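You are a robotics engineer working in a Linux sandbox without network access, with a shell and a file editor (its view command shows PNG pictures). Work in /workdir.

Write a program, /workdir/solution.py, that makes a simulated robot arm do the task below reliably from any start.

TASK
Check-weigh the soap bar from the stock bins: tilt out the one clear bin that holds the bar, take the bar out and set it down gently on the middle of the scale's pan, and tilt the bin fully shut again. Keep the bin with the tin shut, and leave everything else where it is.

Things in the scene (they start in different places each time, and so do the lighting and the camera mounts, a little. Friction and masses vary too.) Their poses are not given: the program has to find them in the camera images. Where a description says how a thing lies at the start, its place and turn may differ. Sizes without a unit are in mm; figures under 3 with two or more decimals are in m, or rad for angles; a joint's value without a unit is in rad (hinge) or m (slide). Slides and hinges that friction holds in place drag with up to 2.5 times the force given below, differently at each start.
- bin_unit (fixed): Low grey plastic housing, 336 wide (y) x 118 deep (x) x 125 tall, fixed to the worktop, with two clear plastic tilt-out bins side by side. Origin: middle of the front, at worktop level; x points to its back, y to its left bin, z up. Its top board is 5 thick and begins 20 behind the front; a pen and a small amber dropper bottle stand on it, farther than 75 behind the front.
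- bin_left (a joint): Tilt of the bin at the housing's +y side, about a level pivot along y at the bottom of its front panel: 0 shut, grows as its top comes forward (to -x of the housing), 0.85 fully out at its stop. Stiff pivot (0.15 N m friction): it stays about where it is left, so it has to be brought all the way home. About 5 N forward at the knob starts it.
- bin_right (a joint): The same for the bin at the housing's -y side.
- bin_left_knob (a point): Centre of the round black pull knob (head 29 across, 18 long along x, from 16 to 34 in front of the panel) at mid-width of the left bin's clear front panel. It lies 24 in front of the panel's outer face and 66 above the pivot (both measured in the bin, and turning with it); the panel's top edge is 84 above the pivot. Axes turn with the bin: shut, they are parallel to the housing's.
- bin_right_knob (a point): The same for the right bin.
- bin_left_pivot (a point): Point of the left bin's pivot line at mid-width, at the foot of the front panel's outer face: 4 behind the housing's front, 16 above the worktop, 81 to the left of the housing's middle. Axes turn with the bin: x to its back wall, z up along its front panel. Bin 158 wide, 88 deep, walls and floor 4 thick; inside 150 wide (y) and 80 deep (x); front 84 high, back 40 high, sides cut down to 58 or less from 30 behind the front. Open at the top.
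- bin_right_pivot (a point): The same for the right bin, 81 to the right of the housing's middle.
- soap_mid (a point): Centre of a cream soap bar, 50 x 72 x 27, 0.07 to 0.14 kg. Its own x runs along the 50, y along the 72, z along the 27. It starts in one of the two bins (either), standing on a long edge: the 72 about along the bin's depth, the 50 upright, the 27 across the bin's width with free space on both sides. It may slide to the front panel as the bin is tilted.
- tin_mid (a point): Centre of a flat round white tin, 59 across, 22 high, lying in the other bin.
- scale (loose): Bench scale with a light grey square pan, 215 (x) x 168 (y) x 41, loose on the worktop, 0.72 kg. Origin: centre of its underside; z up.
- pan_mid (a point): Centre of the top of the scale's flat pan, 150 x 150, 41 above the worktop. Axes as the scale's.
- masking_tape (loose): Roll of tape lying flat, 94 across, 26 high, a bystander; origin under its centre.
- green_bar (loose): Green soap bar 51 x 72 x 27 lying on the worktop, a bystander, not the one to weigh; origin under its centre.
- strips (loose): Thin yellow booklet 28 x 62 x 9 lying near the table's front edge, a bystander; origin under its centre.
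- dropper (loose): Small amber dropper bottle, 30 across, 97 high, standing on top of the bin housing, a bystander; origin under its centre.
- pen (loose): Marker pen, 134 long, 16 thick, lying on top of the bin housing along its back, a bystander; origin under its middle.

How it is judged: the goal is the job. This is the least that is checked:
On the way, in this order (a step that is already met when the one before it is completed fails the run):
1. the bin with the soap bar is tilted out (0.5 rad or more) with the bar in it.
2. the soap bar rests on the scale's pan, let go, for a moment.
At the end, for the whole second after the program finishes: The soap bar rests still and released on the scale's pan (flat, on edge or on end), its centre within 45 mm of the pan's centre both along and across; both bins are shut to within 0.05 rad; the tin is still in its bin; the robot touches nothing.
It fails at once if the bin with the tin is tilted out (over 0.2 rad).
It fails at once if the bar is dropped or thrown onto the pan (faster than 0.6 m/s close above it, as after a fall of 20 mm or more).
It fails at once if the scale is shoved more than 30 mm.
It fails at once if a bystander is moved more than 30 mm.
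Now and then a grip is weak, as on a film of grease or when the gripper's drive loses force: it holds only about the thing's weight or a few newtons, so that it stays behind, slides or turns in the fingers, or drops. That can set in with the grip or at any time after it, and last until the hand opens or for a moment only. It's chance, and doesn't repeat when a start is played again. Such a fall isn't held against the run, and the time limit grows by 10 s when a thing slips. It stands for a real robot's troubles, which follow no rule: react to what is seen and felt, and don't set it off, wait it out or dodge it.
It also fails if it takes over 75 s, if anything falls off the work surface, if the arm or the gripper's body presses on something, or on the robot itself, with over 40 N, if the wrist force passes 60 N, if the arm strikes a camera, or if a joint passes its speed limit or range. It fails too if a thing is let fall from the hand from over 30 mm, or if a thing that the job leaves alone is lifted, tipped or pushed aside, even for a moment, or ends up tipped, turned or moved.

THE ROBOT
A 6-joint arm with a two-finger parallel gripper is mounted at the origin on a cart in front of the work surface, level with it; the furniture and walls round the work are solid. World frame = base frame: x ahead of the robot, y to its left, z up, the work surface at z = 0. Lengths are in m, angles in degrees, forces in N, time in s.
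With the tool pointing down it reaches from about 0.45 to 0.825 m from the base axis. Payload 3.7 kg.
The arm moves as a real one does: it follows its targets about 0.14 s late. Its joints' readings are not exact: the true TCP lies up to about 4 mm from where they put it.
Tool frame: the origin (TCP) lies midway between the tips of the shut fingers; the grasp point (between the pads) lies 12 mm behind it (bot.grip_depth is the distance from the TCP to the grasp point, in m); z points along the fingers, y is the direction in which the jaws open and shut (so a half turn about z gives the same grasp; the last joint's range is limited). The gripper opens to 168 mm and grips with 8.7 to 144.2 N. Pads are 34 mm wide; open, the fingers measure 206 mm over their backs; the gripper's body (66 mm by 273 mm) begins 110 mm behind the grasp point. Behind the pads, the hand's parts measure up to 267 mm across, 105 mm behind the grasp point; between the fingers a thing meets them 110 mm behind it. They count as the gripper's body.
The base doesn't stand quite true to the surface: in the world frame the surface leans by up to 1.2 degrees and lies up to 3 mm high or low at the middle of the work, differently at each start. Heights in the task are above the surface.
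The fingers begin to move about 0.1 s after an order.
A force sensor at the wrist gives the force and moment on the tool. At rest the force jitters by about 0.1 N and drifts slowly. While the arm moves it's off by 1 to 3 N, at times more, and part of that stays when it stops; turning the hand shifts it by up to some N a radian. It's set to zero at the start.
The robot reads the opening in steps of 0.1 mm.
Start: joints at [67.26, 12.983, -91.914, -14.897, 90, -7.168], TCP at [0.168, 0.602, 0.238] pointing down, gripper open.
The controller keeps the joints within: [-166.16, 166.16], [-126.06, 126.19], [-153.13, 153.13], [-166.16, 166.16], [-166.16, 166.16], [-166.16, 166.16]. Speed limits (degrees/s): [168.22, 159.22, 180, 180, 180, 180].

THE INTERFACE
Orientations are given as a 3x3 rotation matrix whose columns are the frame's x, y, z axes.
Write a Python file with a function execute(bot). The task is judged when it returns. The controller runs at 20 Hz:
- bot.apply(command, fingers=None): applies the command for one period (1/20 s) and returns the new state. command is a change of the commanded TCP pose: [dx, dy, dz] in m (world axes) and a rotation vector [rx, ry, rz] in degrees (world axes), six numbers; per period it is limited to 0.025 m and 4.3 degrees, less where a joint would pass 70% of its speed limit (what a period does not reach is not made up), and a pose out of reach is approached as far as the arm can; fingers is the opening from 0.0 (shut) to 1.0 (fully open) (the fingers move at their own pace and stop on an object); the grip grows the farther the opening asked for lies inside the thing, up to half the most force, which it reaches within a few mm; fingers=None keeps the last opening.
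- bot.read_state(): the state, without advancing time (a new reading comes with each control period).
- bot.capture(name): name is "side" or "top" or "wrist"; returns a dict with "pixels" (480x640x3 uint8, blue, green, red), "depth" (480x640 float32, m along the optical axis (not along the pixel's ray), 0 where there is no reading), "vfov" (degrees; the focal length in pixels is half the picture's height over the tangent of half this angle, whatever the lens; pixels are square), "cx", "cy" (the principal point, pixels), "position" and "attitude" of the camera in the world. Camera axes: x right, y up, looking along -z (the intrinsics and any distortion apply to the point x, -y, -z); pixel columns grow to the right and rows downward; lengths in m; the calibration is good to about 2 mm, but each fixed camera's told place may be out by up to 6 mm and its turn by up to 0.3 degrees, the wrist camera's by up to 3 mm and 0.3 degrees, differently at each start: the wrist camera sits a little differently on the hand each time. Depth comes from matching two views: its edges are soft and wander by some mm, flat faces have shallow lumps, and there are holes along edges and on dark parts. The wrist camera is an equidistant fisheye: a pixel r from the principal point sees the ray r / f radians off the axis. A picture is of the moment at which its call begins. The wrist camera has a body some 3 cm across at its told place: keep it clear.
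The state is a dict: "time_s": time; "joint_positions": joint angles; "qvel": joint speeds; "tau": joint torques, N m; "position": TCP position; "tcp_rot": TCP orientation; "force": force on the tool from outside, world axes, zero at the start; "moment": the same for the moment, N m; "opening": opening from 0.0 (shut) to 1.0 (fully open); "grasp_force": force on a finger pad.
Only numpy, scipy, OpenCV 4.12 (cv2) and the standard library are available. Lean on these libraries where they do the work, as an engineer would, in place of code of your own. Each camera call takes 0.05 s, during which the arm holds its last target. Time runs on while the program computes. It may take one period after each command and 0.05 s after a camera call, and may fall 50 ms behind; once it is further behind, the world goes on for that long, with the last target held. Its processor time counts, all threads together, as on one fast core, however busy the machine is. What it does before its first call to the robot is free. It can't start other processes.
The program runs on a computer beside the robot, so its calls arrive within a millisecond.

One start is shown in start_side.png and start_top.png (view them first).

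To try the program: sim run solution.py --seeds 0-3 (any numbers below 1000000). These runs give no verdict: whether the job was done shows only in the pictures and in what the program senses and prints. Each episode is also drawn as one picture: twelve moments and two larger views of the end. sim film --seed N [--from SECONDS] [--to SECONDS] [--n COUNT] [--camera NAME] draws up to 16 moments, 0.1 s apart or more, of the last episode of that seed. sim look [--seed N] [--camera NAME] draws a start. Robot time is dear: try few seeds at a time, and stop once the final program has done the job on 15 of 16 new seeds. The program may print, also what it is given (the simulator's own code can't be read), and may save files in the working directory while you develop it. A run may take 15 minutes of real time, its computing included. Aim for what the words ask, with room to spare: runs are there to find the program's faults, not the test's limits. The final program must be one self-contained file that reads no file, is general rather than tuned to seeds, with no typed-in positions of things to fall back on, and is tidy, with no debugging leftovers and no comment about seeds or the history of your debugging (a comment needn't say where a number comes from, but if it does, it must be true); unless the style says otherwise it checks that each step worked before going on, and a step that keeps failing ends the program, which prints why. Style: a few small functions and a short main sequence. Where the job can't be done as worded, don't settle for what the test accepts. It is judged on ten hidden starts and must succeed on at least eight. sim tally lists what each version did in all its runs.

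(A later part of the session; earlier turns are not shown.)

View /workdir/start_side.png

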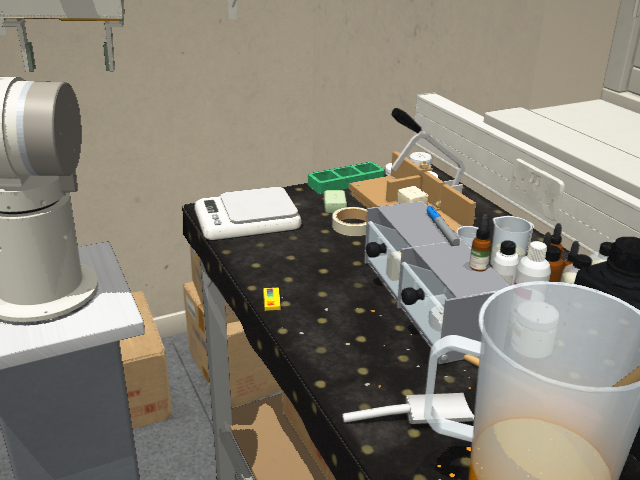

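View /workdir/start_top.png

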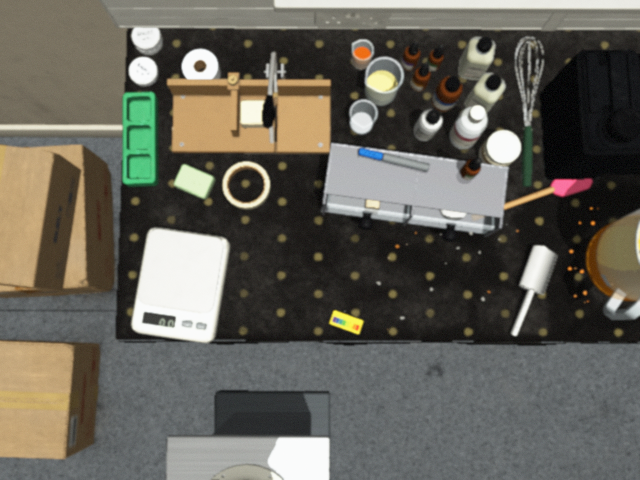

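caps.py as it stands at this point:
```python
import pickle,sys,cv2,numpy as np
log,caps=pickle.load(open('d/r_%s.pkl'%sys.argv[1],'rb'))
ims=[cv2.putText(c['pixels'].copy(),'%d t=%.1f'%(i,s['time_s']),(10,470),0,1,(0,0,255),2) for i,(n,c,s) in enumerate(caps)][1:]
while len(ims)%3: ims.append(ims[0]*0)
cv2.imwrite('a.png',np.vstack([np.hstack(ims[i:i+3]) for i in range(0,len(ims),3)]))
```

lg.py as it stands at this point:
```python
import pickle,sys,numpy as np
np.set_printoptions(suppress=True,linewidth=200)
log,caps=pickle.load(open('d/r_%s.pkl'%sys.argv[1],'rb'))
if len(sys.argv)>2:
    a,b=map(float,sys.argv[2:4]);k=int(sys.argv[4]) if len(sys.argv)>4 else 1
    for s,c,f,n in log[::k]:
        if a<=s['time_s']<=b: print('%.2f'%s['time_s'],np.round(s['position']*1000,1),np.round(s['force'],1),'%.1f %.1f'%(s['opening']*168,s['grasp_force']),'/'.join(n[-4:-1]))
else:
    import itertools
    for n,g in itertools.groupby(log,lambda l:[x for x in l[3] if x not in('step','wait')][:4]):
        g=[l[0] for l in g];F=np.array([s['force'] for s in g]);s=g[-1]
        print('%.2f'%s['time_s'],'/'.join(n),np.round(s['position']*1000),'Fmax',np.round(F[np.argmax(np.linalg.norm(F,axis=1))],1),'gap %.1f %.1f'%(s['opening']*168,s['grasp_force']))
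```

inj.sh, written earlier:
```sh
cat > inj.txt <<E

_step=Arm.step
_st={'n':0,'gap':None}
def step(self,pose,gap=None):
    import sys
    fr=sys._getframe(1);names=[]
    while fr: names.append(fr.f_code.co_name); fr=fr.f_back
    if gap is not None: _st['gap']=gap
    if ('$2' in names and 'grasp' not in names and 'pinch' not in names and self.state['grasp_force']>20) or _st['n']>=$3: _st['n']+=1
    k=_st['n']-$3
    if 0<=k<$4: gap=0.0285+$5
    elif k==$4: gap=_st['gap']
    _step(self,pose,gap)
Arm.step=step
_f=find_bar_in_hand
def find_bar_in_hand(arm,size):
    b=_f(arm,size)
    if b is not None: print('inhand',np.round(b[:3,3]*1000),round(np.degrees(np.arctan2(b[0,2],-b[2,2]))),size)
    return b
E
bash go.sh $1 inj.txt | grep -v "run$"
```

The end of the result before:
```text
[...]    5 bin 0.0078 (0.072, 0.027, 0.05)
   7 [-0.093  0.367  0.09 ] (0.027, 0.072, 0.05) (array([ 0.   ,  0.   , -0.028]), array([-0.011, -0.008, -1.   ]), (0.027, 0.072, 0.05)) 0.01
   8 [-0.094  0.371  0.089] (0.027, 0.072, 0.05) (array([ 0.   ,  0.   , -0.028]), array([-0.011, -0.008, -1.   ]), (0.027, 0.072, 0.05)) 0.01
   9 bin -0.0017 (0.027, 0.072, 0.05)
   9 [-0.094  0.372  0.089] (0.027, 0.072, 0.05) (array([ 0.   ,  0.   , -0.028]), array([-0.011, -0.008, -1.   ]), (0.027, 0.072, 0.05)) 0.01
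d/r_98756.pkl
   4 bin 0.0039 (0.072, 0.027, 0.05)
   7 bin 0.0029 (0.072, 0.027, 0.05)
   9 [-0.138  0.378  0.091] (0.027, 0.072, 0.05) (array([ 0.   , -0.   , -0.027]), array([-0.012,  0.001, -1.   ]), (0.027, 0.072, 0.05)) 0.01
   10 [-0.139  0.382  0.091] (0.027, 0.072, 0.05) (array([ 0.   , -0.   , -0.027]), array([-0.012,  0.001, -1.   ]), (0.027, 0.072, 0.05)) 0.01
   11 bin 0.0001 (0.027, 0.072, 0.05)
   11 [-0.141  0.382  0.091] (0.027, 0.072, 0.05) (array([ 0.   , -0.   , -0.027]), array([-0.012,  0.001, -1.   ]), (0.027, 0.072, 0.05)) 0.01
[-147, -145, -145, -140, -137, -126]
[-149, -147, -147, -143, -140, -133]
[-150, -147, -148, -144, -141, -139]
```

```bash
cd /workdir; bash inj.sh 7 take_from_bin 62 10 0.002; bash inj.sh 14 take_from_bin 54 10 0.002; cat solution.py
```

```text
seed 7: ran (63.23 s, 0.53 s of it while the program computed)
  peaks (forces smoothed over 0.04 s; joint_speed as a share of its limit): {'wrist_N': 17.37, 'joint_speed': 0.37}
  printed:
    the bar is in the right bin
    bin tilted to 0.51 rad
    bin tilted to 0.81 rad
    inhand [18.  0. 10.] -36 (0.072, 0.027, 0.05)
    the bar lies 274 mm from the pan's middle
    inhand [-7.  0. 25.] -18 (0.027, 0.072, 0.05)
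    the bar lies 5 mm from the pan's middle
    bin shut to 0.001 rad
    done
    tag 33143 min q3 -146.3
seed 7 drawn, picture: /workdir/pics/film_36_7.png
seed 14: ran (33.26 s, 0.21 s of it while the program computed)
  peaks (forces smoothed over 0.04 s; joint_speed as a share of its limit): {'wrist_N': 16.57, 'joint_speed': 0.28}
  printed:
    the bar is in the left bin
    bin tilted to 0.50 rad
    bin tilted to 0.81 rad
    inhand [18.  0. 12.] -36 (0.072, 0.027, 0.05)
    stopped: cannot find the bar
    tag 85349 min q3 -137.3
seed 14 drawn, picture: /workdir/pics/film_37_14.png
"""Check-weigh the soap bar: tilt its bin out, set the bar on the scale, shut the bin.

Lengths are in m and angles in rad. Poses are 4x4 matrices.
"""
from itertools import permutations, product

import cv2
import numpy as np
from scipy import ndimage
from scipy.spatial import cKDTree
from scipy.spatial.transform import Rotation

PERIOD = 0.05
TRIES = 4
GIVE = 1.3e-5                   # how far a complying hand yields per period, m/N

MAX_OPENING = 0.168
PAD_HALF = 0.017
GRIP_DEPTH = 0.012
ASTRIDE = 0.052                 # opening that clears the knob on both sides
LEAN = 0.21                     # the arm folds up if the hand leans much more at the bins
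CARRY = 0.135                   # height of the fingertips while they carry the bar
LANE = -0.105                   # x of the carrying lane in the housing's frame, clear of the knobs

HOUSING_TOP = 0.125
BOARD_FRONT = 0.020
BIN_Y = 0.081
BIN_FLOOR = 0.004
KNOB = (-0.025, 0, 0.066)       # points in the bin's frame
RIM = (0.002, 0, 0.084)
FULLY_OUT = 0.85
HALF_OUT = 0.54
PAN_TOP = 0.041
BAR = (0.072, 0.050, 0.027)


class Failure(Exception):
    """A step cannot be done."""


# ---------------------------------------------------------------- geometry

def frame(xyz=(0, 0, 0), tilt=0.0, yaw=0.0):
    """A pose turned by yaw about z whose top then tilts towards its own -x."""
    pose = np.eye(4)
    pose[:3, :3] = Rotation.from_euler("ZY", [yaw, -tilt]).as_matrix()
    pose[:3, 3] = xyz
    return pose


def hand(xyz, lean=0.0, yaw=0.0):
    """A tool pose pointing down, its wrist leaning towards its own -x."""
    return frame(xyz, lean, yaw) @ np.diag([1.0, -1.0, -1.0, 1.0])


def local(pose, points):
    return (points - pose[:3, 3]) @ pose[:3, :3]


def inside(points, low, high):
    return np.all((points > low) & (points < high), axis=-1)


def difference(start, end):
    """Shift and rotation vector that lead from one pose to another."""
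    turn = Rotation.from_matrix(end[:3, :3] @ start[:3, :3].T).as_rotvec()
    return np.r_[end[:3, 3] - start[:3, 3], turn]


def advanced(pose, change):
    new = pose.copy()
    new[:3, 3] += change[:3]
    new[:3, :3] = Rotation.from_rotvec(change[3:]).as_matrix() @ pose[:3, :3]
    return new


def raised(pose, height):
    return frame((0, 0, height)) @ pose


def bin_frame(housing, side, tilt):
    return housing @ frame((0.004, side * BIN_Y, 0.016), tilt)


# ---------------------------------------------------------------- motion

class Arm:
    """Keeps track of the commanded tool pose and moves it along guarded paths."""

    def __init__(self, bot):
        self.bot = bot
        self.state = bot.read_state()
        self.target = self.pose()
        self.free_force = self.state["force"]

    def pose(self):
        pose = np.eye(4)
        pose[:3, :3], pose[:3, 3] = self.state["tcp_rot"], self.state["position"]
        return pose

    def gap(self):
        return self.state["opening"] * MAX_OPENING

    def holds(self, width):
        return abs(self.gap() - width) < 0.009

    def step(self, pose, gap=None):
        change = difference(self.target, pose)
        fingers = None if gap is None else float(np.clip(gap / MAX_OPENING, 0, 1))
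        self.state = self.bot.apply(np.r_[change[:3], np.degrees(change[3:])], fingers)
        self.target = pose

    def wait(self, seconds):
        for _ in range(round(seconds / PERIOD)):
            self.step(self.target)

    def fingers(self, gap):
        """Order an opening and wait until the fingers have stopped."""
        self.step(self.target, gap)
        self.wait(0.2)
        for _ in range(40):
            before = self.gap()
            self.wait(0.1)
            if abs(self.gap() - before) < 0.0003:
                break

    def pinch(self, wide, narrow):
        """Close slowly on a fixed thing, centring the hand on it by the force."""
        self.fingers(wide)
        jaws = self.target[:3, 1]
        for gap in np.r_[np.arange(wide, narrow, -0.0004), [narrow] * 6]:
            push = jaws @ (self.state["force"] - self.free_force)
            self.step(frame(2 * GIVE * push * jaws) @ self.target, gap)

    def move(self, *poses, speed=0.25, limit=30.0, gap=None, comply=False, load=None):
        """Pass through the poses; stop and return False on a contact force over limit.

        With comply, the hand gives way to forces across its path. With load, the width of
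        a thing being carried, the move ends as soon as that is lost.
        """
        poses = [self.target, *poses]
        legs = [difference(a, b) for a, b in zip(poses, poses[1:])]
        ends = np.cumsum([0] + [max(np.linalg.norm(leg[:3]) / speed, np.linalg.norm(leg[3:]) / 0.9, 1e-4)
                                for leg in legs])
        ramp = 0.25 + speed
        clock = np.arange(PERIOD / 2, max(ends[-1], min(ramp, 4 * ends[-1])) + ramp, PERIOD)
        pace = np.clip(np.minimum(clock, clock[-1] + PERIOD / 2 - clock) / ramp, 0, 1)
        progress = np.cumsum(pace) / pace.sum() * ends[-1]
        given = np.zeros(6)
        for at in np.r_[progress, [ends[-1]] * 3]:
            i = min(np.searchsorted(ends, at), len(legs)) - 1
            self.step(advanced(poses[i], legs[i] * (at - ends[i]) / (ends[i + 1] - ends[i]) + given), gap)
            force = self.state["force"] - self.free_force
            if np.linalg.norm(force) > limit:
                self.step(advanced(self.pose(), np.r_[4e-5 * force, 0, 0, 0]))
                self.wait(0.2)
                return False
            if load and not self.holds(load):
                break
            if comply:
                along = legs[i][:3] / (np.linalg.norm(legs[i][:3]) + 1e-9)
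                given[:3] += GIVE * (force - along * (force @ along))
        return True

    def travel(self, *poses, **options):
        """Move through free space and come to rest."""
        if not self.move(*poses, **options):
            raise Failure("the hand met something on a path that should be free")
        for _ in range(12):
            self.wait(PERIOD)
            if np.abs(self.state["qvel"]).max() < 0.7:
                break
        self.free_force = self.state["force"]
        if np.linalg.norm(difference(self.target, self.pose())[:3]) > 0.005:
            self.target = self.pose()

    def rise(self, height):
        """The present pose, lifted to the given height if it is below it."""
        return raised(self.target, max(0, height - self.target[2, 3]))

    def look(self, pose, *via):
        """Go to a viewpoint, up first, and return the wrist camera's points."""
        self.travel(self.rise(0.15), *via, pose, speed=0.3)
        return point_cloud(self.bot, "wrist")


# ---------------------------------------------------------------- perception

def point_cloud(bot, camera):
    """World point of every pixel, NaN where there is no reading."""
    shot = bot.capture(camera)
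    rows, columns = np.indices(shot["depth"].shape, dtype=np.float32)
    focal = len(rows) / 2 / np.tan(np.radians(shot["vfov"]) / 2)
    x, y = (columns - shot["cx"]) / focal, (rows - shot["cy"]) / focal
    if camera == "wrist":
        angle = np.hypot(x, y) + 1e-9
        x, y = x * np.tan(angle) / angle, y * np.tan(angle) / angle
    depth = np.where(shot["depth"] > 0, shot["depth"], np.nan)
    return np.stack([x * depth, -y * depth, -depth], -1) @ shot["attitude"].T + shot["position"]


def blobs(points, mask, least):
    """Points of each solid patch of the mask with enough pixels, largest first."""
    solid = cv2.morphologyEx(mask.astype(np.uint8), cv2.MORPH_CLOSE, np.ones((3, 3)))
    labels, _ = ndimage.label(cv2.morphologyEx(solid, cv2.MORPH_OPEN, np.ones((5, 5))))
    labels[~mask] = 0
    sizes = np.bincount(labels.ravel())
    return [points[labels == i] for i in np.argsort(-sizes) if i and sizes[i] >= least]


def rectangle(points):
    """Frame and (x, y) size of the level rectangle round the points, turned by 45 degrees at most."""
    centre, size, degrees = cv2.minAreaRect((points[:, :2] * 1000).astype(np.float32))
    quarters = round(degrees / 90)
    pose = frame((centre[0] / 1000, centre[1] / 1000, np.median(points[:, 2])),
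                 yaw=np.radians(degrees - 90 * quarters))
    return pose, np.roll(size, quarters) / 1000


def find_worktop(cloud):
    points = cloud[::4, ::4][np.abs(cloud[::4, ::4, 2]) < 0.03]
    points = points[points[:, 0] > 0.3]
    terms = np.c_[points[:, :2], np.ones(len(points))]
    keep = np.ones(len(points), bool)
    for band in (0.012, 0.008, 0.005, 0.004, 0.003, 0.003):
        plane = np.linalg.lstsq(terms[keep], points[keep, 2], rcond=None)[0]
        keep = np.abs(terms @ plane - points[:, 2]) < band
    return advanced(np.eye(4), np.r_[0, 0, plane[2], plane[1], -plane[0], 0])


def find_plate(cloud, worktop, height, size, name):
    """Frame at the middle of the level plate with about the given height and size."""
    points = local(worktop, cloud)
    for offset in sorted(np.arange(-0.014, 0.015, 0.002), key=abs):
        for patch in blobs(points, np.abs(points[..., 2] - height - offset) < 0.0045, 1500):
            pose, found = rectangle(patch)
            if np.abs(found - size).max() < 0.014:
                return worktop @ pose
    raise Failure(f"cannot find the {name}")


def find_pan(cloud, worktop):
    """Frame at the middle of the pan's top, with the worktop's axes."""
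    pan = worktop.copy()
    pan[:3, 3] = find_plate(cloud, worktop, PAN_TOP, (0.15, 0.15), "scale's pan")[:3, 3]
    return pan


def refine_housing(cloud, housing):
    """Correct the housing's frame by the top board's front edge and the two knobs."""
    points = local(housing, cloud)
    points = points[inside(points, (-0.06, -0.15, 0.07), (0.06, 0.15, 0.145))]
    board = points[(points[:, 2] > 0.11) & (np.abs(points[:, 1]) > 0.025)]
    if len(board) < 2000:
        raise Failure("cannot see the housing's top board")
    top = np.median(board[:, 2])
    board = board[np.abs(board[:, 2] - top) < 0.003]
    strips = np.round(board[:, 1] / 0.01)
    ys = np.unique(strips)
    slope, edge = np.polyfit(ys * 0.01, [np.percentile(board[strips == y, 0], 1) for y in ys], 1)
    correction = frame((edge - BOARD_FRONT, 0, top - HOUSING_TOP), yaw=-np.arctan(slope))
    points = local(correction, points)
    knobs = [points[inside(points, (-0.032, y - 0.035, 0.089), (-0.012, y + 0.035, 0.105))]
             for y in (BIN_Y, -BIN_Y)]
    if min(map(len, knobs)) < 30:
        raise Failure("cannot see both knobs")
    return housing @ correction @ frame((0, np.mean([knob[:, 1].mean() for knob in knobs]), 0))


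def find_soap_side(cloud, housing):
    """+1 for the left bin, -1 for the right: the bar stands 28 mm taller than the tin."""
    counts = {side: inside(local(bin_frame(housing, side, 0), cloud),
                           (0.010, -0.06, 0.048), (0.05, 0.06, 0.060)).sum() for side in (1, -1)}
    side = max(counts, key=counts.get)
    if counts[side] < 80 or counts[side] < 2 * counts[-side]:
        raise Failure("cannot tell which bin holds the bar")
    return side


def measure_tilt(cloud, housing, side):
    """The bin's tilt, from its front panel's rim on both sides of the knob."""
    points = local(bin_frame(housing, side, 0), cloud)
    x, y, z = points[inside(points, (-0.09, -0.068, 0.035), (0.02, 0.068, 0.095))].T
    tilts = np.arctan2(-x, z)[(np.abs(np.hypot(x, z) - RIM[2]) < 0.004) & (np.abs(y) > 0.025)]
    if len(tilts) < 60:
        raise Failure("cannot see the bin's rim")
    return np.median(tilts[tilts > np.percentile(tilts, 85) - 0.12])


def top_face(points):
    """Frame and size of the top face of a block's points; the block may lean a little."""
    return rectangle(points[points[:, 2] > np.percentile(points[:, 2], 90) - 0.012])


def bar_size(measured):
    """The bar's edges in the order that best fits the measured extents (NaN where unknown)."""
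    return min(permutations(BAR), key=lambda size: np.nansum(np.abs(np.subtract(size, measured))))


def find_bar_in_bin(cloud, tilted_bin):
    """The bar's place across the bin and its size along the bin's axes, or None."""
    points = local(tilted_bin, cloud)
    for patch in blobs(points, inside(points, (0.010, -0.068, 0.022), (0.079, 0.068, 0.082)), 300):
        top, size = top_face(patch)
        return top[1, 3], bar_size((np.nan, size[1], top[2, 3] - BIN_FLOOR))
    return None


def find_bar_outside(cloud, scene):
    """Top face's frame and size of the block that has appeared since the start, or None."""
    points = local(scene.worktop, cloud)
    new = inside(points, (-0.2, -0.7, 0.015), (0.2, 0.2, 0.125))
    new &= ~inside(local(scene.housing, cloud), (-0.005, -0.18, 0), (0.3, 0.18, 0.2))
    new &= ~inside(local(scene.open_bin, cloud), (-0.010, -0.09, -0.01), (0.1, 0.09, 0.095))
    new[new] = np.isinf(scene.at_start.query(cloud[new], distance_upper_bound=0.01)[0])
    for patch in blobs(points, new, 400):
        top, size = top_face(patch)
        if 0.018 < size.min() and 0.033 < size.max() < 0.095:
            return scene.worktop @ top, bar_size((*size, np.nan))
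    return None


def find_bar_in_hand(arm, size):
    """Pose, in the tool frame, of the middle of the held bar's underside (z up), or None."""
    upright = hand((0, 0, 0))
    points = local(arm.pose() @ upright, point_cloud(arm.bot, "wrist"))
    points = points[inside(points, (-0.05, -0.008, -0.035), (0.06, 0.008, 0.07))]
    if len(points) < 100 or not arm.holds(size[1]):
        return None
    fits = []
    for tilt in np.radians(np.arange(-35, 55)):
        x, _, z = local(frame(tilt=tilt), points).T
        end, top = np.percentile(x, 95), np.percentile(z, 95)
        misfit = np.minimum(np.minimum(np.abs(x - end), np.abs(z - top)), 0.004).mean()
        fits.append((misfit, tilt, end, top))
    _, tilt, end, top = min(fits)
    return upright @ frame(tilt=tilt) @ frame((end - size[0] / 2, 0, top - size[2]))


def free_grasp(cloud, top, size):
    """The plainest grasp of a loose bar with room for the open fingers and the gripper's body.

    Returns the tool pose and the bar's size along the hand's axes.
    """
    near = cloud[(cloud[..., 2] < 0.14) & (np.linalg.norm(cloud - top[:3, 3], axis=-1) < 0.25)][::2]
    turns = (0, size), (np.pi / 2, (size[1], size[0], size[2]))
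    for lean, shift, (yaw, held) in product((0, 0.3, -0.3), (0, -0.2, 0.2, -0.4, 0.4), turns):
        pose = top @ frame(yaw=yaw) @ hand((shift * held[0], 0, -0.55 * held[2]), lean)
        points = local(pose, near)
        points[:, :2] = np.abs(points[:, :2])
        fingers = inside(points, (0, held[1] / 2 + 0.009, -0.12), (0.021, held[1] / 2 + 0.037, 0.003))
        body = inside(points, (0, 0, -0.3), (0.037, 0.141, -0.114))
        between = inside(points, (0, 0, -0.12), (0.021, held[1] / 2 + 0.009, -0.55 * held[2] - 0.015))
        if np.sum(fingers | body | between) < 15:
            return pose, held
    raise Failure("there is no room to grip the bar where it lies")


# ---------------------------------------------------------------- the job

class Scene:
    """Where the pan, the housing and the bar's bin are."""

    def __init__(self, arm):
        overview = point_cloud(arm.bot, "top")
        worktop = find_worktop(overview)
        board = find_plate(overview, worktop, HOUSING_TOP, (0.098, 0.336), "bin housing")
        pan = find_pan(overview, worktop)

        pan_cloud = arm.look(view_above(pan))
        self.pan = find_pan(pan_cloud, worktop)
        top_camera_error = self.pan[:3, 3] - pan[:3, 3]
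        self.worktop = self.pan @ frame((0, 0, -PAN_TOP))
        self.housing = frame(top_camera_error) @ board @ frame((-0.069, 0, -HOUSING_TOP))

        bins_cloud = arm.look(self.bin_view(0))
        self.housing = refine_housing(bins_cloud, self.housing)
        self.side = find_soap_side(bins_cloud, self.housing)
        self.shut_reading = measure_tilt(bins_cloud, self.housing, self.side)
        self.open_bin = bin_frame(self.housing, self.side, FULLY_OUT)

        clouds = overview + top_camera_error, pan_cloud, bins_cloud
        points = np.vstack([cloud[::3, ::3].reshape(-1, 3) for cloud in clouds])
        self.at_start = cKDTree(points[np.abs(points[:, 2]) < 0.15])

    def bin_view(self, side):
        return self.housing @ hand((-0.085, side * BIN_Y, 0.16), LEAN)

    def at_bin(self, spot, tilt, offset, lean):
        """Tool pose at an offset (x ahead, z along the fingers) from a point of the tilted bin."""
        point = local(self.housing, (bin_frame(self.housing, self.side, tilt) @ frame(spot))[:3, 3])
        return self.housing @ hand(point, lean) @ frame((offset[0], 0, offset[1]))


def view_above(pose):
    return hand((pose[0, 3] - 0.02, pose[1, 3], 0.19))


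def pull_knob(arm, scene, tilt):
    """Pinch the knob and draw the bin half out."""
    arc = [scene.at_bin(KNOB, t, (-0.006, GRIP_DEPTH), 0.45 * t) for t in np.linspace(tilt, HALF_OUT, 10)]
    arm.travel(arc[0] @ frame((-0.005, 0, -0.045)), gap=ASTRIDE)
    if arm.move(arc[0], speed=0.08, limit=10):
        arm.pinch(0.038, 0.027)
        centring = frame(arm.target[:3, 3] - arc[0][:3, 3])
        arm.move(*[centring @ pose for pose in arc[1:]], speed=0.025, limit=35, comply=True)
        arm.fingers(ASTRIDE)
    arm.travel(arm.target @ frame((-0.008, 0, -0.03)), speed=0.1)


def pull_panel(arm, scene, tilt, cloud):
    """Reach into the half-open bin astride the bar and draw its panel forward to the stop."""
    bar = find_bar_in_bin(cloud, bin_frame(scene.housing, scene.side, tilt))
    if bar is None:
        raise Failure("the bar is not to be seen in the opened bin")
    spot = (0.004, bar[0], 0.072)
    arc = [scene.at_bin(spot, t, (PAD_HALF, 0), LEAN) for t in np.linspace(tilt, FULLY_OUT + 0.15, 10)]
    behind = arc[0] @ frame((0.006, 0, 0))
    arm.travel(behind @ frame((0, 0, -0.03)), gap=ASTRIDE)
    if arm.move(behind, speed=0.06, limit=10):
        arm.move(*arc, speed=0.016, limit=14)
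        arm.travel(arm.target @ frame((0.004, 0, -0.01)), speed=0.05)


def push_shut(arm, scene, tilt):
    """Push the rim home with the fingers' edges, astride the knob, until the bin meets its stop.

    The fingers come along the rim's arc and rise a little faster than it, or friction would jam it.
    """
    def behind_rim(t):
        return scene.at_bin(RIM, t, (-PAD_HALF - 0.004, 0.009 + 0.006 * t), 0.14)

    arc = [behind_rim(t) for t in np.linspace(tilt + 0.22, 0.08, 12)]
    arm.travel(arc[0] @ frame((0, 0, -0.045)), arc[0], gap=ASTRIDE, speed=0.15)
    if arm.move(*arc[1:], speed=0.04, limit=20, comply=True):
        arm.move(arm.target @ frame((0.017, 0, 0)), speed=0.005, limit=12)
    arm.travel(arm.target @ frame((-0.012, 0, -0.01)), speed=0.1, limit=40)


def tilt_out(arm, scene):
    """Bring the bar's bin out to its stop; returns the last view of it."""
    tilt, cloud = 0.0, None
    for _ in range(TRIES + 1):
        if tilt < 0.42:
            pull_knob(arm, scene, tilt)
        else:
            pull_panel(arm, scene, tilt, cloud)
        cloud = arm.look(scene.bin_view(scene.side))
        tilt = measure_tilt(cloud, scene.housing, scene.side)
        print(f"bin tilted to {tilt:.2f} rad")
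        if tilt > FULLY_OUT - 0.075:
            return cloud
    raise Failure("the bin does not come fully out")


def shut(arm, scene):
    """Push the bin until its rim is seen where it was at the start."""
    tilt = measure_tilt(arm.look(scene.bin_view(scene.side)), scene.housing, scene.side)
    for _ in range(TRIES):
        push_shut(arm, scene, tilt)
        tilt = measure_tilt(arm.look(scene.bin_view(scene.side)), scene.housing, scene.side)
        print(f"bin shut to {tilt - scene.shut_reading:.3f} rad")
        if tilt - scene.shut_reading < 0.02:
            return
    raise Failure("the bin does not shut")


def grasp(arm, pose, width):
    """Come down along the fingers and close them; True if they hold something that wide."""
    arm.travel(pose @ frame((0, 0, -0.06)), gap=width + 0.028)
    if not arm.move(pose, speed=0.06, limit=10):
        return False
    arm.fingers(width - 0.016)
    return arm.holds(width)


def take_from_bin(arm, scene, across, size):
    """Grip the bar, draw it out between the panel and the top board and carry it past the housing."""
    spot = local(scene.housing, (scene.open_bin @ frame((0.039, across, 0.035)))[:3, 3])
    grip = scene.housing @ hand(spot, LEAN) @ frame((0, 0, GRIP_DEPTH))
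    if not grasp(arm, grip, size[1]):
        return False
    out = [frame(scene.open_bin[:3, :3] @ (0.003, 0, z)) @ grip for z in (0.012, 0.062)]
    bar = find_bar_in_hand(arm, size) if arm.move(*out, speed=0.06, limit=20) else None
    if bar is None or local(scene.open_bin, (arm.pose() @ bar)[:3, 3])[2] < 0.054:
        print("the bar has not come out with the hand")
        if arm.holds(size[1]):
            arm.move(*reversed(out), grip, speed=0.04, limit=5)
        return False
    arm.travel(scene.housing @ hand((-0.055, spot[1], CARRY), LEAN),
               scene.housing @ hand((LANE, spot[1], CARRY), 0.05),
               scene.housing @ hand((LANE, 0.17, CARRY), -0.1, 0.6), speed=0.16, load=size[1])
    return arm.holds(size[1])


def take_from_surface(arm, scene, near):
    """Grip a bar that lies outside the bin and lift it; returns its size as held, or None."""
    cloud = arm.look(view_above(near))
    found = find_bar_outside(cloud, scene)
    if found is None:
        return None
    top, size = found
    grip, held = free_grasp(cloud, top, size)
    arm.travel(grip @ frame((0, 0, grip[2, 3] - 0.15)))
    if not grasp(arm, grip, held[1]):
        return None

    # Draw the bar out from under any knob or rim first, then keep in front of the housing.
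    x, y, z = local(scene.housing, top[:3, 3])
    points = local(scene.housing, cloud)
    overhang = points[inside(points, (x - 0.05, y - 0.05, z + 0.01), (x + 0.05, y + 0.05, 0.14))]
    back = np.percentile(overhang[:, 0], 2) - 0.055 - x if len(overhang) > 50 else 0
    shifts = [(0, 0, 0.01), (back, 0, 0.012), (back, 0, CARRY - grip[2, 3])]
    if y < 0.17:
        shifts.append((LANE - x, 0.17 - y, CARRY - grip[2, 3]))
    path = [frame(scene.housing[:3, :3] @ shift) @ grip for shift in shifts]
    if not arm.move(*path[:2], speed=0.05, limit=10):
        return None
    arm.travel(*path[2:], speed=0.15, load=held[1])
    return held if arm.holds(held[1]) else None


def set_down(arm, scene, lean, size):
    """Level the held bar over the middle of the pan and lower it until it touches.

    The hand is turned to lean sideways, clear of the tall things behind the scale.
    """
    arm.travel(scene.pan @ hand((0, 0, 0.085), lean, np.pi / 2), speed=0.15, load=size[1])
    bar = find_bar_in_hand(arm, size)
    if not arm.holds(size[1]):
        print("the bar has slipped out")
        return
    if bar is None:
        arm.move(raised(arm.target, -0.085), speed=0.015, limit=2.5)
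        return
    resting = scene.pan @ frame(yaw=np.pi / 2) @ np.linalg.inv(bar)
    arm.travel(raised(resting, 0.04), speed=0.1)
    if arm.move(raised(resting, 0.007), speed=0.04, limit=4):
        arm.move(raised(resting, -0.03), speed=0.008, limit=2.5)


def search(arm, scene):
    """Look at the pan and at the bin, the nearer first, and return the view that shows the bar."""
    views = [view_above(scene.pan), scene.bin_view(scene.side)]
    for view in sorted(views, key=lambda view: abs(view[1, 3] - arm.target[1, 3])):
        cloud = arm.look(view)
        if find_bar_outside(cloud, scene) or (view is views[1] and find_bar_in_bin(cloud, scene.open_bin)):
            return cloud
    raise Failure("cannot find the bar")


def weigh(arm, scene, cloud):
    """Bring the bar to the middle of the pan from wherever it is seen to be."""
    outside = None
    for _ in range(TRIES):
        if outside:
            size = take_from_surface(arm, scene, outside[0])
            if size:
                set_down(arm, scene, 0, size)
        else:
            in_bin = find_bar_in_bin(cloud, scene.open_bin)
            if in_bin and take_from_bin(arm, scene, *in_bin):
                set_down(arm, scene, LEAN - FULLY_OUT, in_bin[1])
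        arm.fingers(max(arm.gap() + 0.024, ASTRIDE))
        cloud = search(arm, scene)
        outside = find_bar_outside(cloud, scene)
        if outside:
            off_centre = np.hypot(*local(scene.pan, outside[0][:3, 3])[:2])
            print(f"the bar lies {off_centre * 1000:.0f} mm from the pan's middle")
            if off_centre < 0.025:
                return
    raise Failure("the bar does not get to the pan")


def execute(bot):
    arm = Arm(bot)
    try:
        scene = Scene(arm)
        print("the bar is in the", "left" if scene.side > 0 else "right", "bin")
        cloud = tilt_out(arm, scene)
        weigh(arm, scene, cloud)
        shut(arm, scene)
        print("done")
    except Failure as failure:
        print("stopped:", failure)
```

```bash
cd /workdir; python3 caps.py 85349; python3 lg.py 33143 | sed -n 27,50p
```

View /workdir/a.png

View /workdir/pics/film_37_14.png

```text
27.73 weigh/take_from_bin/travel/move [480. -85. 132.] Fmax [-2.9 -3.  -1.3] gap 14.7 0.0
27.98 weigh/take_from_bin/travel [483. -69. 132.] Fmax [1.1 2.4 0.7] gap 11.1 0.0
28.62 weigh/fingers [483. -70. 132.] Fmax [-0.4 -0.6  0.2] gap 52.0 0.0
30.23 weigh/search/look/travel [446. 123. 191.] Fmax [-0.7 -3.9  0.3] gap 52.0 0.0
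32.02 weigh/take_from_surface/look/travel [ 515. -141.  190.] Fmax [-0.5 -2.3  0.5] gap 52.0 0.0
35.51 weigh/take_from_surface/travel/move [ 499. -106.  145.] Fmax [-0.8 -0.5  1.7] gap 52.0 0.0
35.66 weigh/take_from_surface/travel [ 499. -106.  145.] Fmax [-0.3 -0.   0.1] gap 52.0 0.0
36.91 weigh/take_from_surface/grasp/travel [ 514. -120.   79.] Fmax [-2.2 -0.3  2.2] gap 100.0 0.0
38.36 weigh/take_from_surface/grasp/move [ 527. -132.   21.] Fmax [-1.   0.4 -1.1] gap 100.0 0.0
38.81 weigh/take_from_surface/grasp/fingers [ 527. -132.   22.] Fmax [-0.3  0.3 -0.3] gap 71.3 72.0
40.31 weigh/take_from_surface/move [ 486. -126.   32.] Fmax [-0.4 -0.2 -1.9] gap 71.3 72.0
42.06 weigh/take_from_surface/travel/move [477. -50. 136.] Fmax [ 0.1 -2.7  2.8] gap 71.3 72.0
42.16 weigh/take_from_surface/travel [477. -51. 136.] Fmax [-0.4 -0.3 -1. ] gap 71.3 72.0
43.86 weigh/set_down/travel/move [464. 121. 126.] Fmax [ 0.1  0.9 -2.2] gap 71.3 72.0
44.01 weigh/set_down/travel [464. 121. 126.] Fmax [-0.2 -0.2 -1.1] gap 71.3 72.0
44.91 weigh/set_down/travel/move [464. 139. 102.] Fmax [-0.2  1.9 -1.9] gap 71.3 72.0
45.06 weigh/set_down/travel [465. 137. 103.] Fmax [-0.3  0.1 -1.2] gap 71.3 72.0
47.56 weigh/set_down/move [465. 137.  64.] Fmax [-2.7  0.1 12.1] gap 71.3 72.0
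48.11 weigh/fingers [465. 137.  65.] Fmax [-0.  -0.1 -1. ] gap 95.2 0.0
50.96 weigh/search/look/travel [445. 123. 191.] Fmax [ 0.6 -0.1  4.8] gap 95.2 0.0
53.27 shut/look/travel/move [ 468. -308.  153.] Fmax [-0.8 -0.1  4. ] gap 95.2 0.0
53.32 shut/look/travel [ 469. -309.  153.] Fmax [-0.4 -0.6 -0.1] gap 95.2 0.0
54.72 shut/push_shut/travel/move [ 469. -307.   35.] Fmax [0.8 0.5 2. ] gap 52.0 0.0
54.82 shut/push_shut/travel [ 470. -307.   36.] Fmax [ 0.2 -0.7 -0.8] gap 52.0 0.0
```

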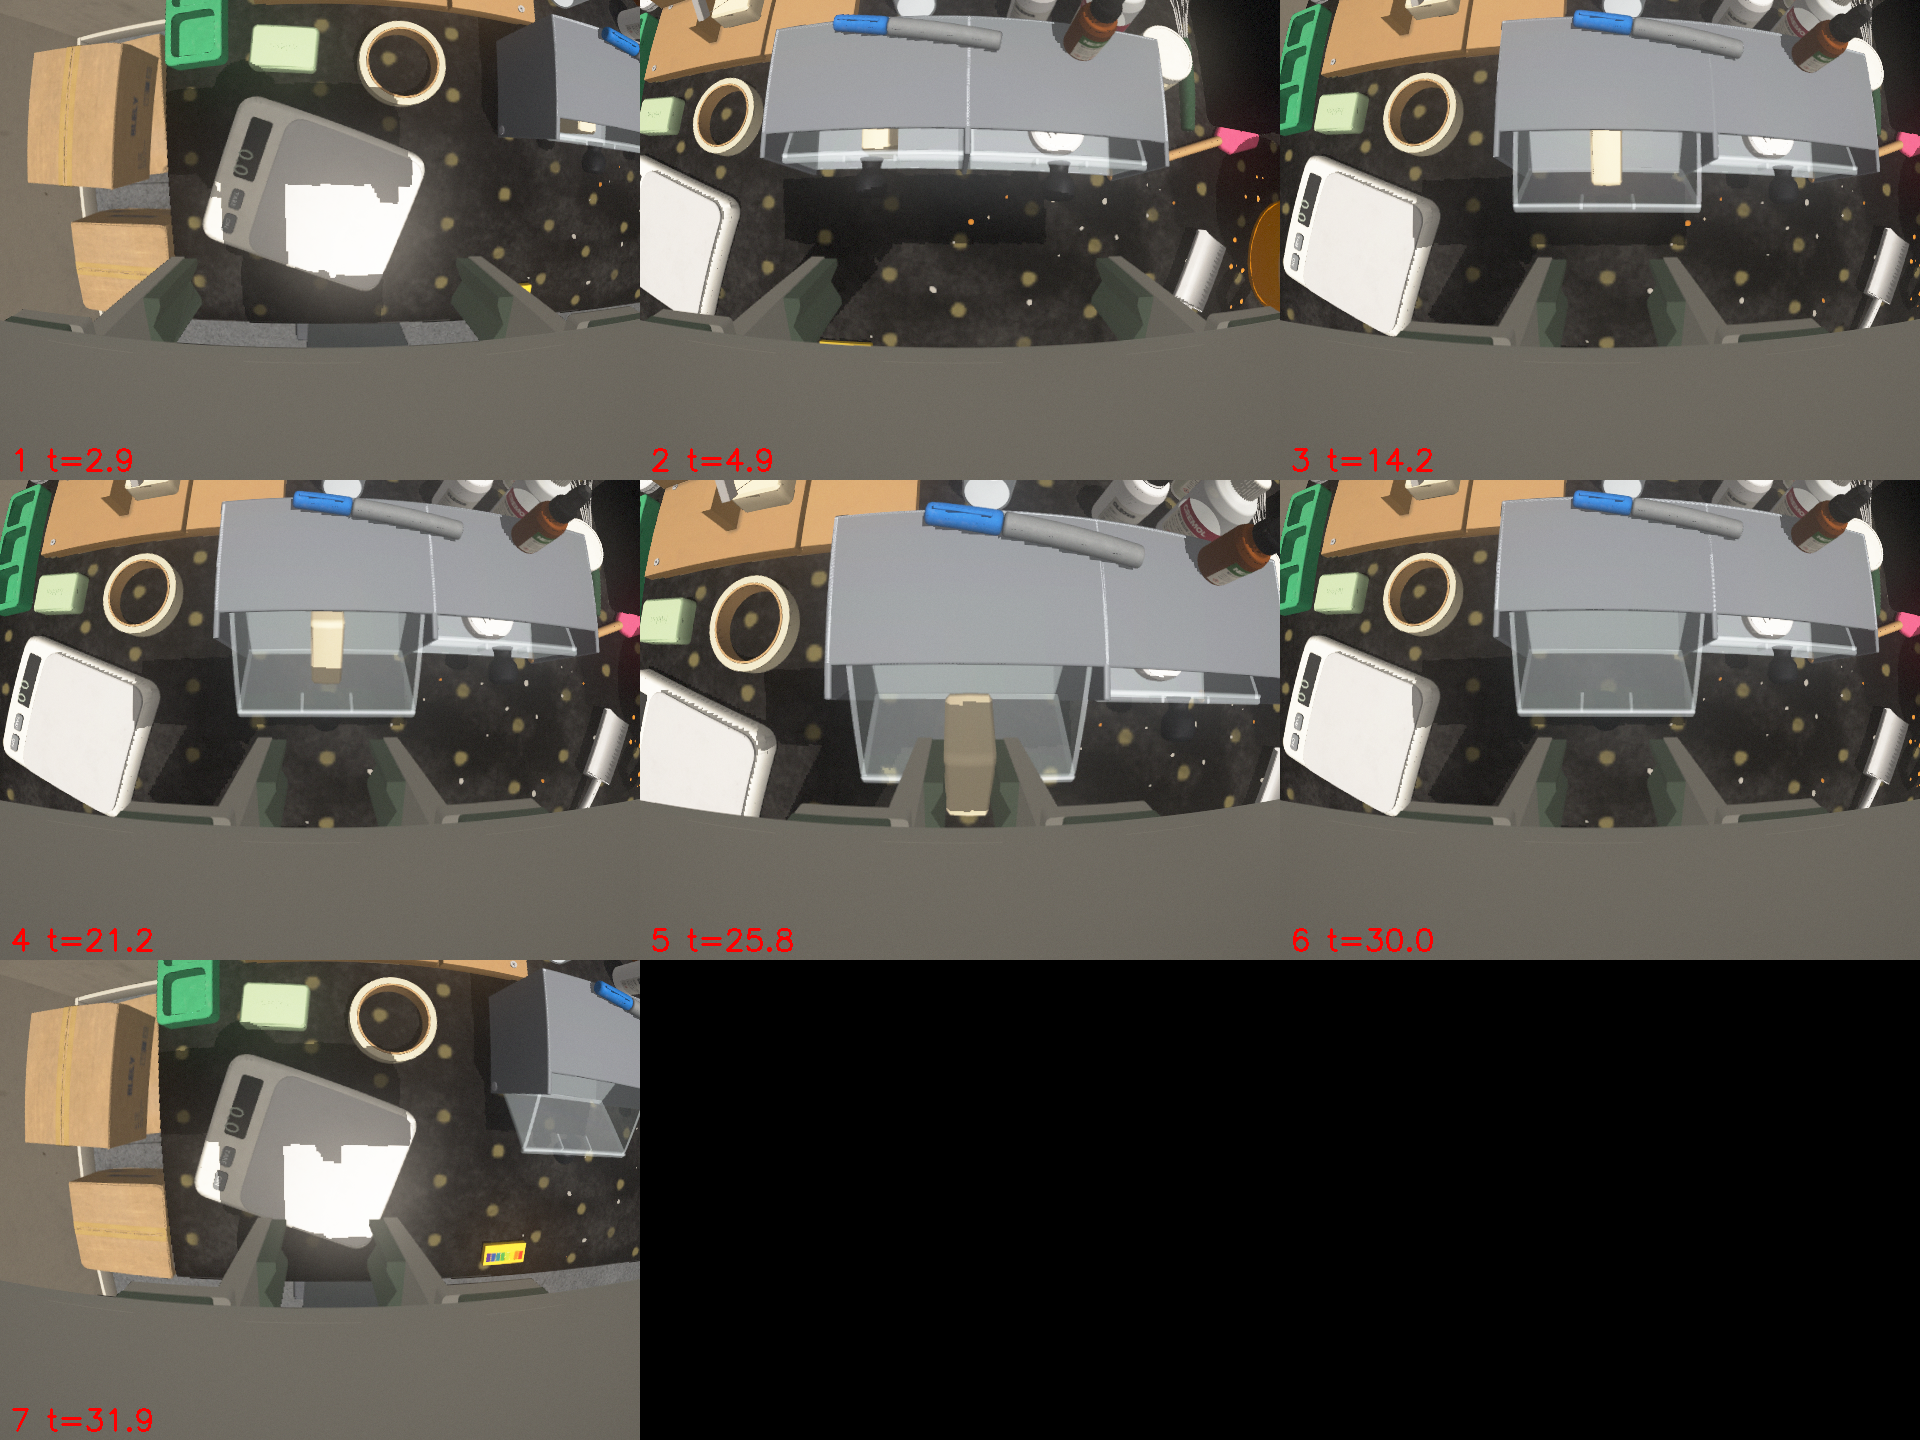

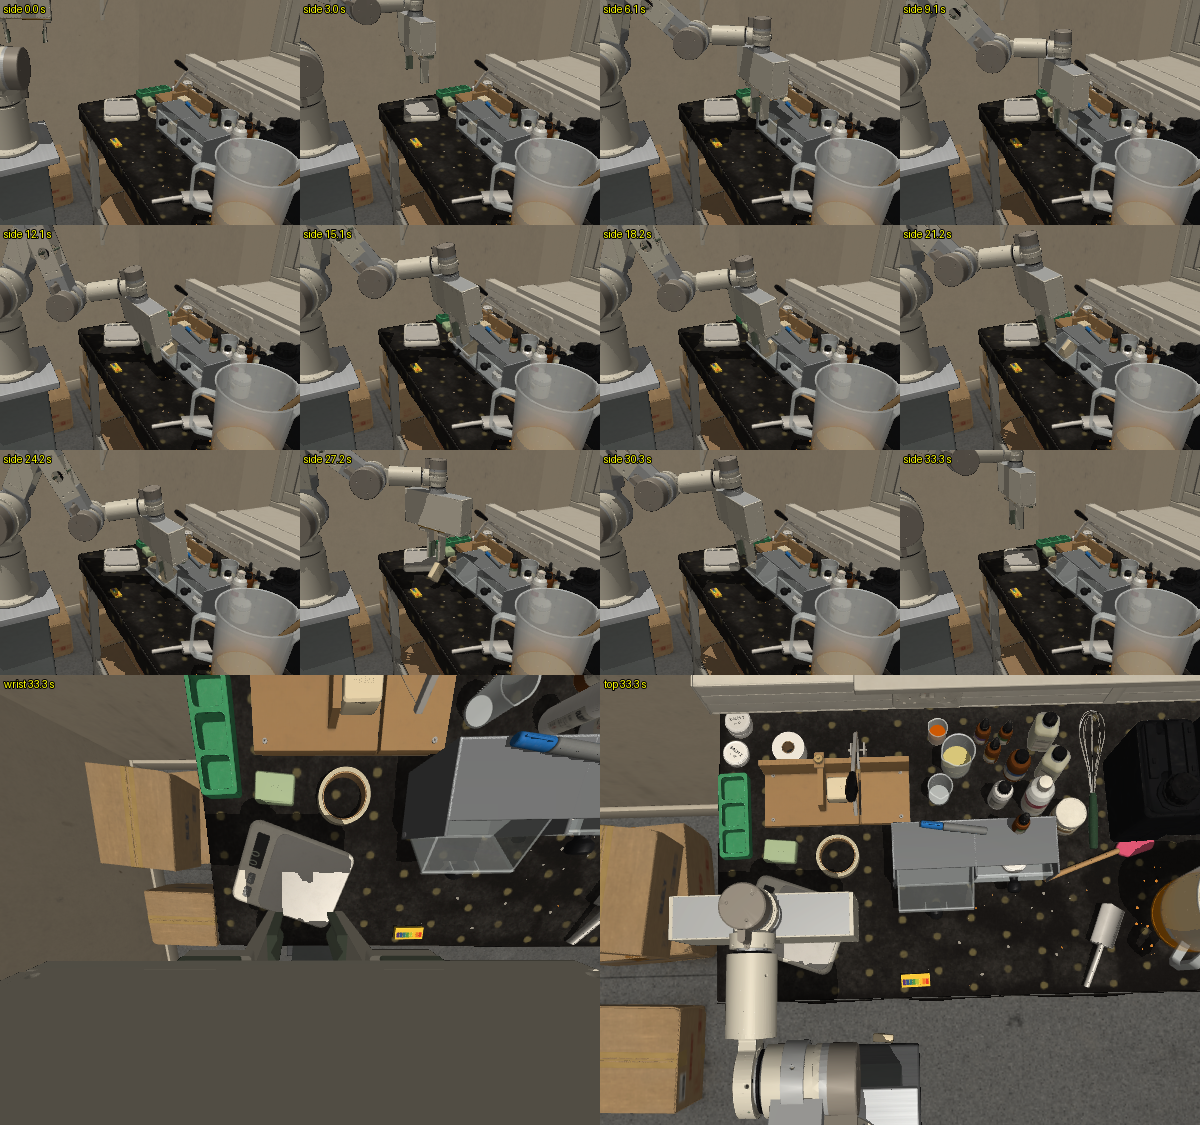

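```bash
cd /workdir; sim film --seed 14 --from 26.6 --to 28.1 --n 16 --camera side; python3 lg.py 85349 26.3 27.6 2
```

```text
picture: /workdir/pics/part_0_14.png
26.32 [ 520.9 -205.1  121.6] [ 1.3 -0.  -0.7] 26.8 72.1 travel/move/step
26.43 [ 511.1 -205.5  130.7] [0.7 0.7 0.2] 26.8 72.1 travel/move/step
26.52 [ 496.6 -205.6  133.1] [-1.2  1.3 -0.1] 26.8 72.1 travel/move/step
26.62 [ 481.1 -205.6  133.2] [ 1.2  2.1 -0.6] 26.8 72.1 travel/move/step
26.73 [ 470.2 -203.4  134.2] [-2.2 -3.1 -0.2] 26.8 72.1 travel/move/step
26.82 [ 466.8 -193.2  134. ] [-1.9 -0.9 -0.6] 26.8 72.1 travel/move/step
26.93 [ 465.7 -179.7  132.9] [-0.4 -0.7 -0.5] 26.8 72.1 travel/move/step
27.02 [ 465.3 -166.3  132.3] [ 0.1 -0.3 -0.7] 26.8 72.1 travel/move/step
27.12 [ 465.1 -153.3  132.2] [ 0.8 -0.5  1. ] 28.9 0.0 travel/move/step
27.23 [ 465.1 -140.8  132.3] [-0.5  0.5 -0.7] 30.3 0.0 travel/move/step
27.32 [ 465.1 -130.2  132.2] [2.2 0.7 0.9] 30.5 0.0 travel/move/step
27.43 [ 465.  -122.7  132.2] [0.1 1.6 0. ] 30.5 0.0 travel/move/step
27.52 [ 465.1 -118.8  132.3] [ 0.2  0.7 -0.2] 30.5 0.0 travel/move/step
```

View /workdir/pics/part_0_14.png

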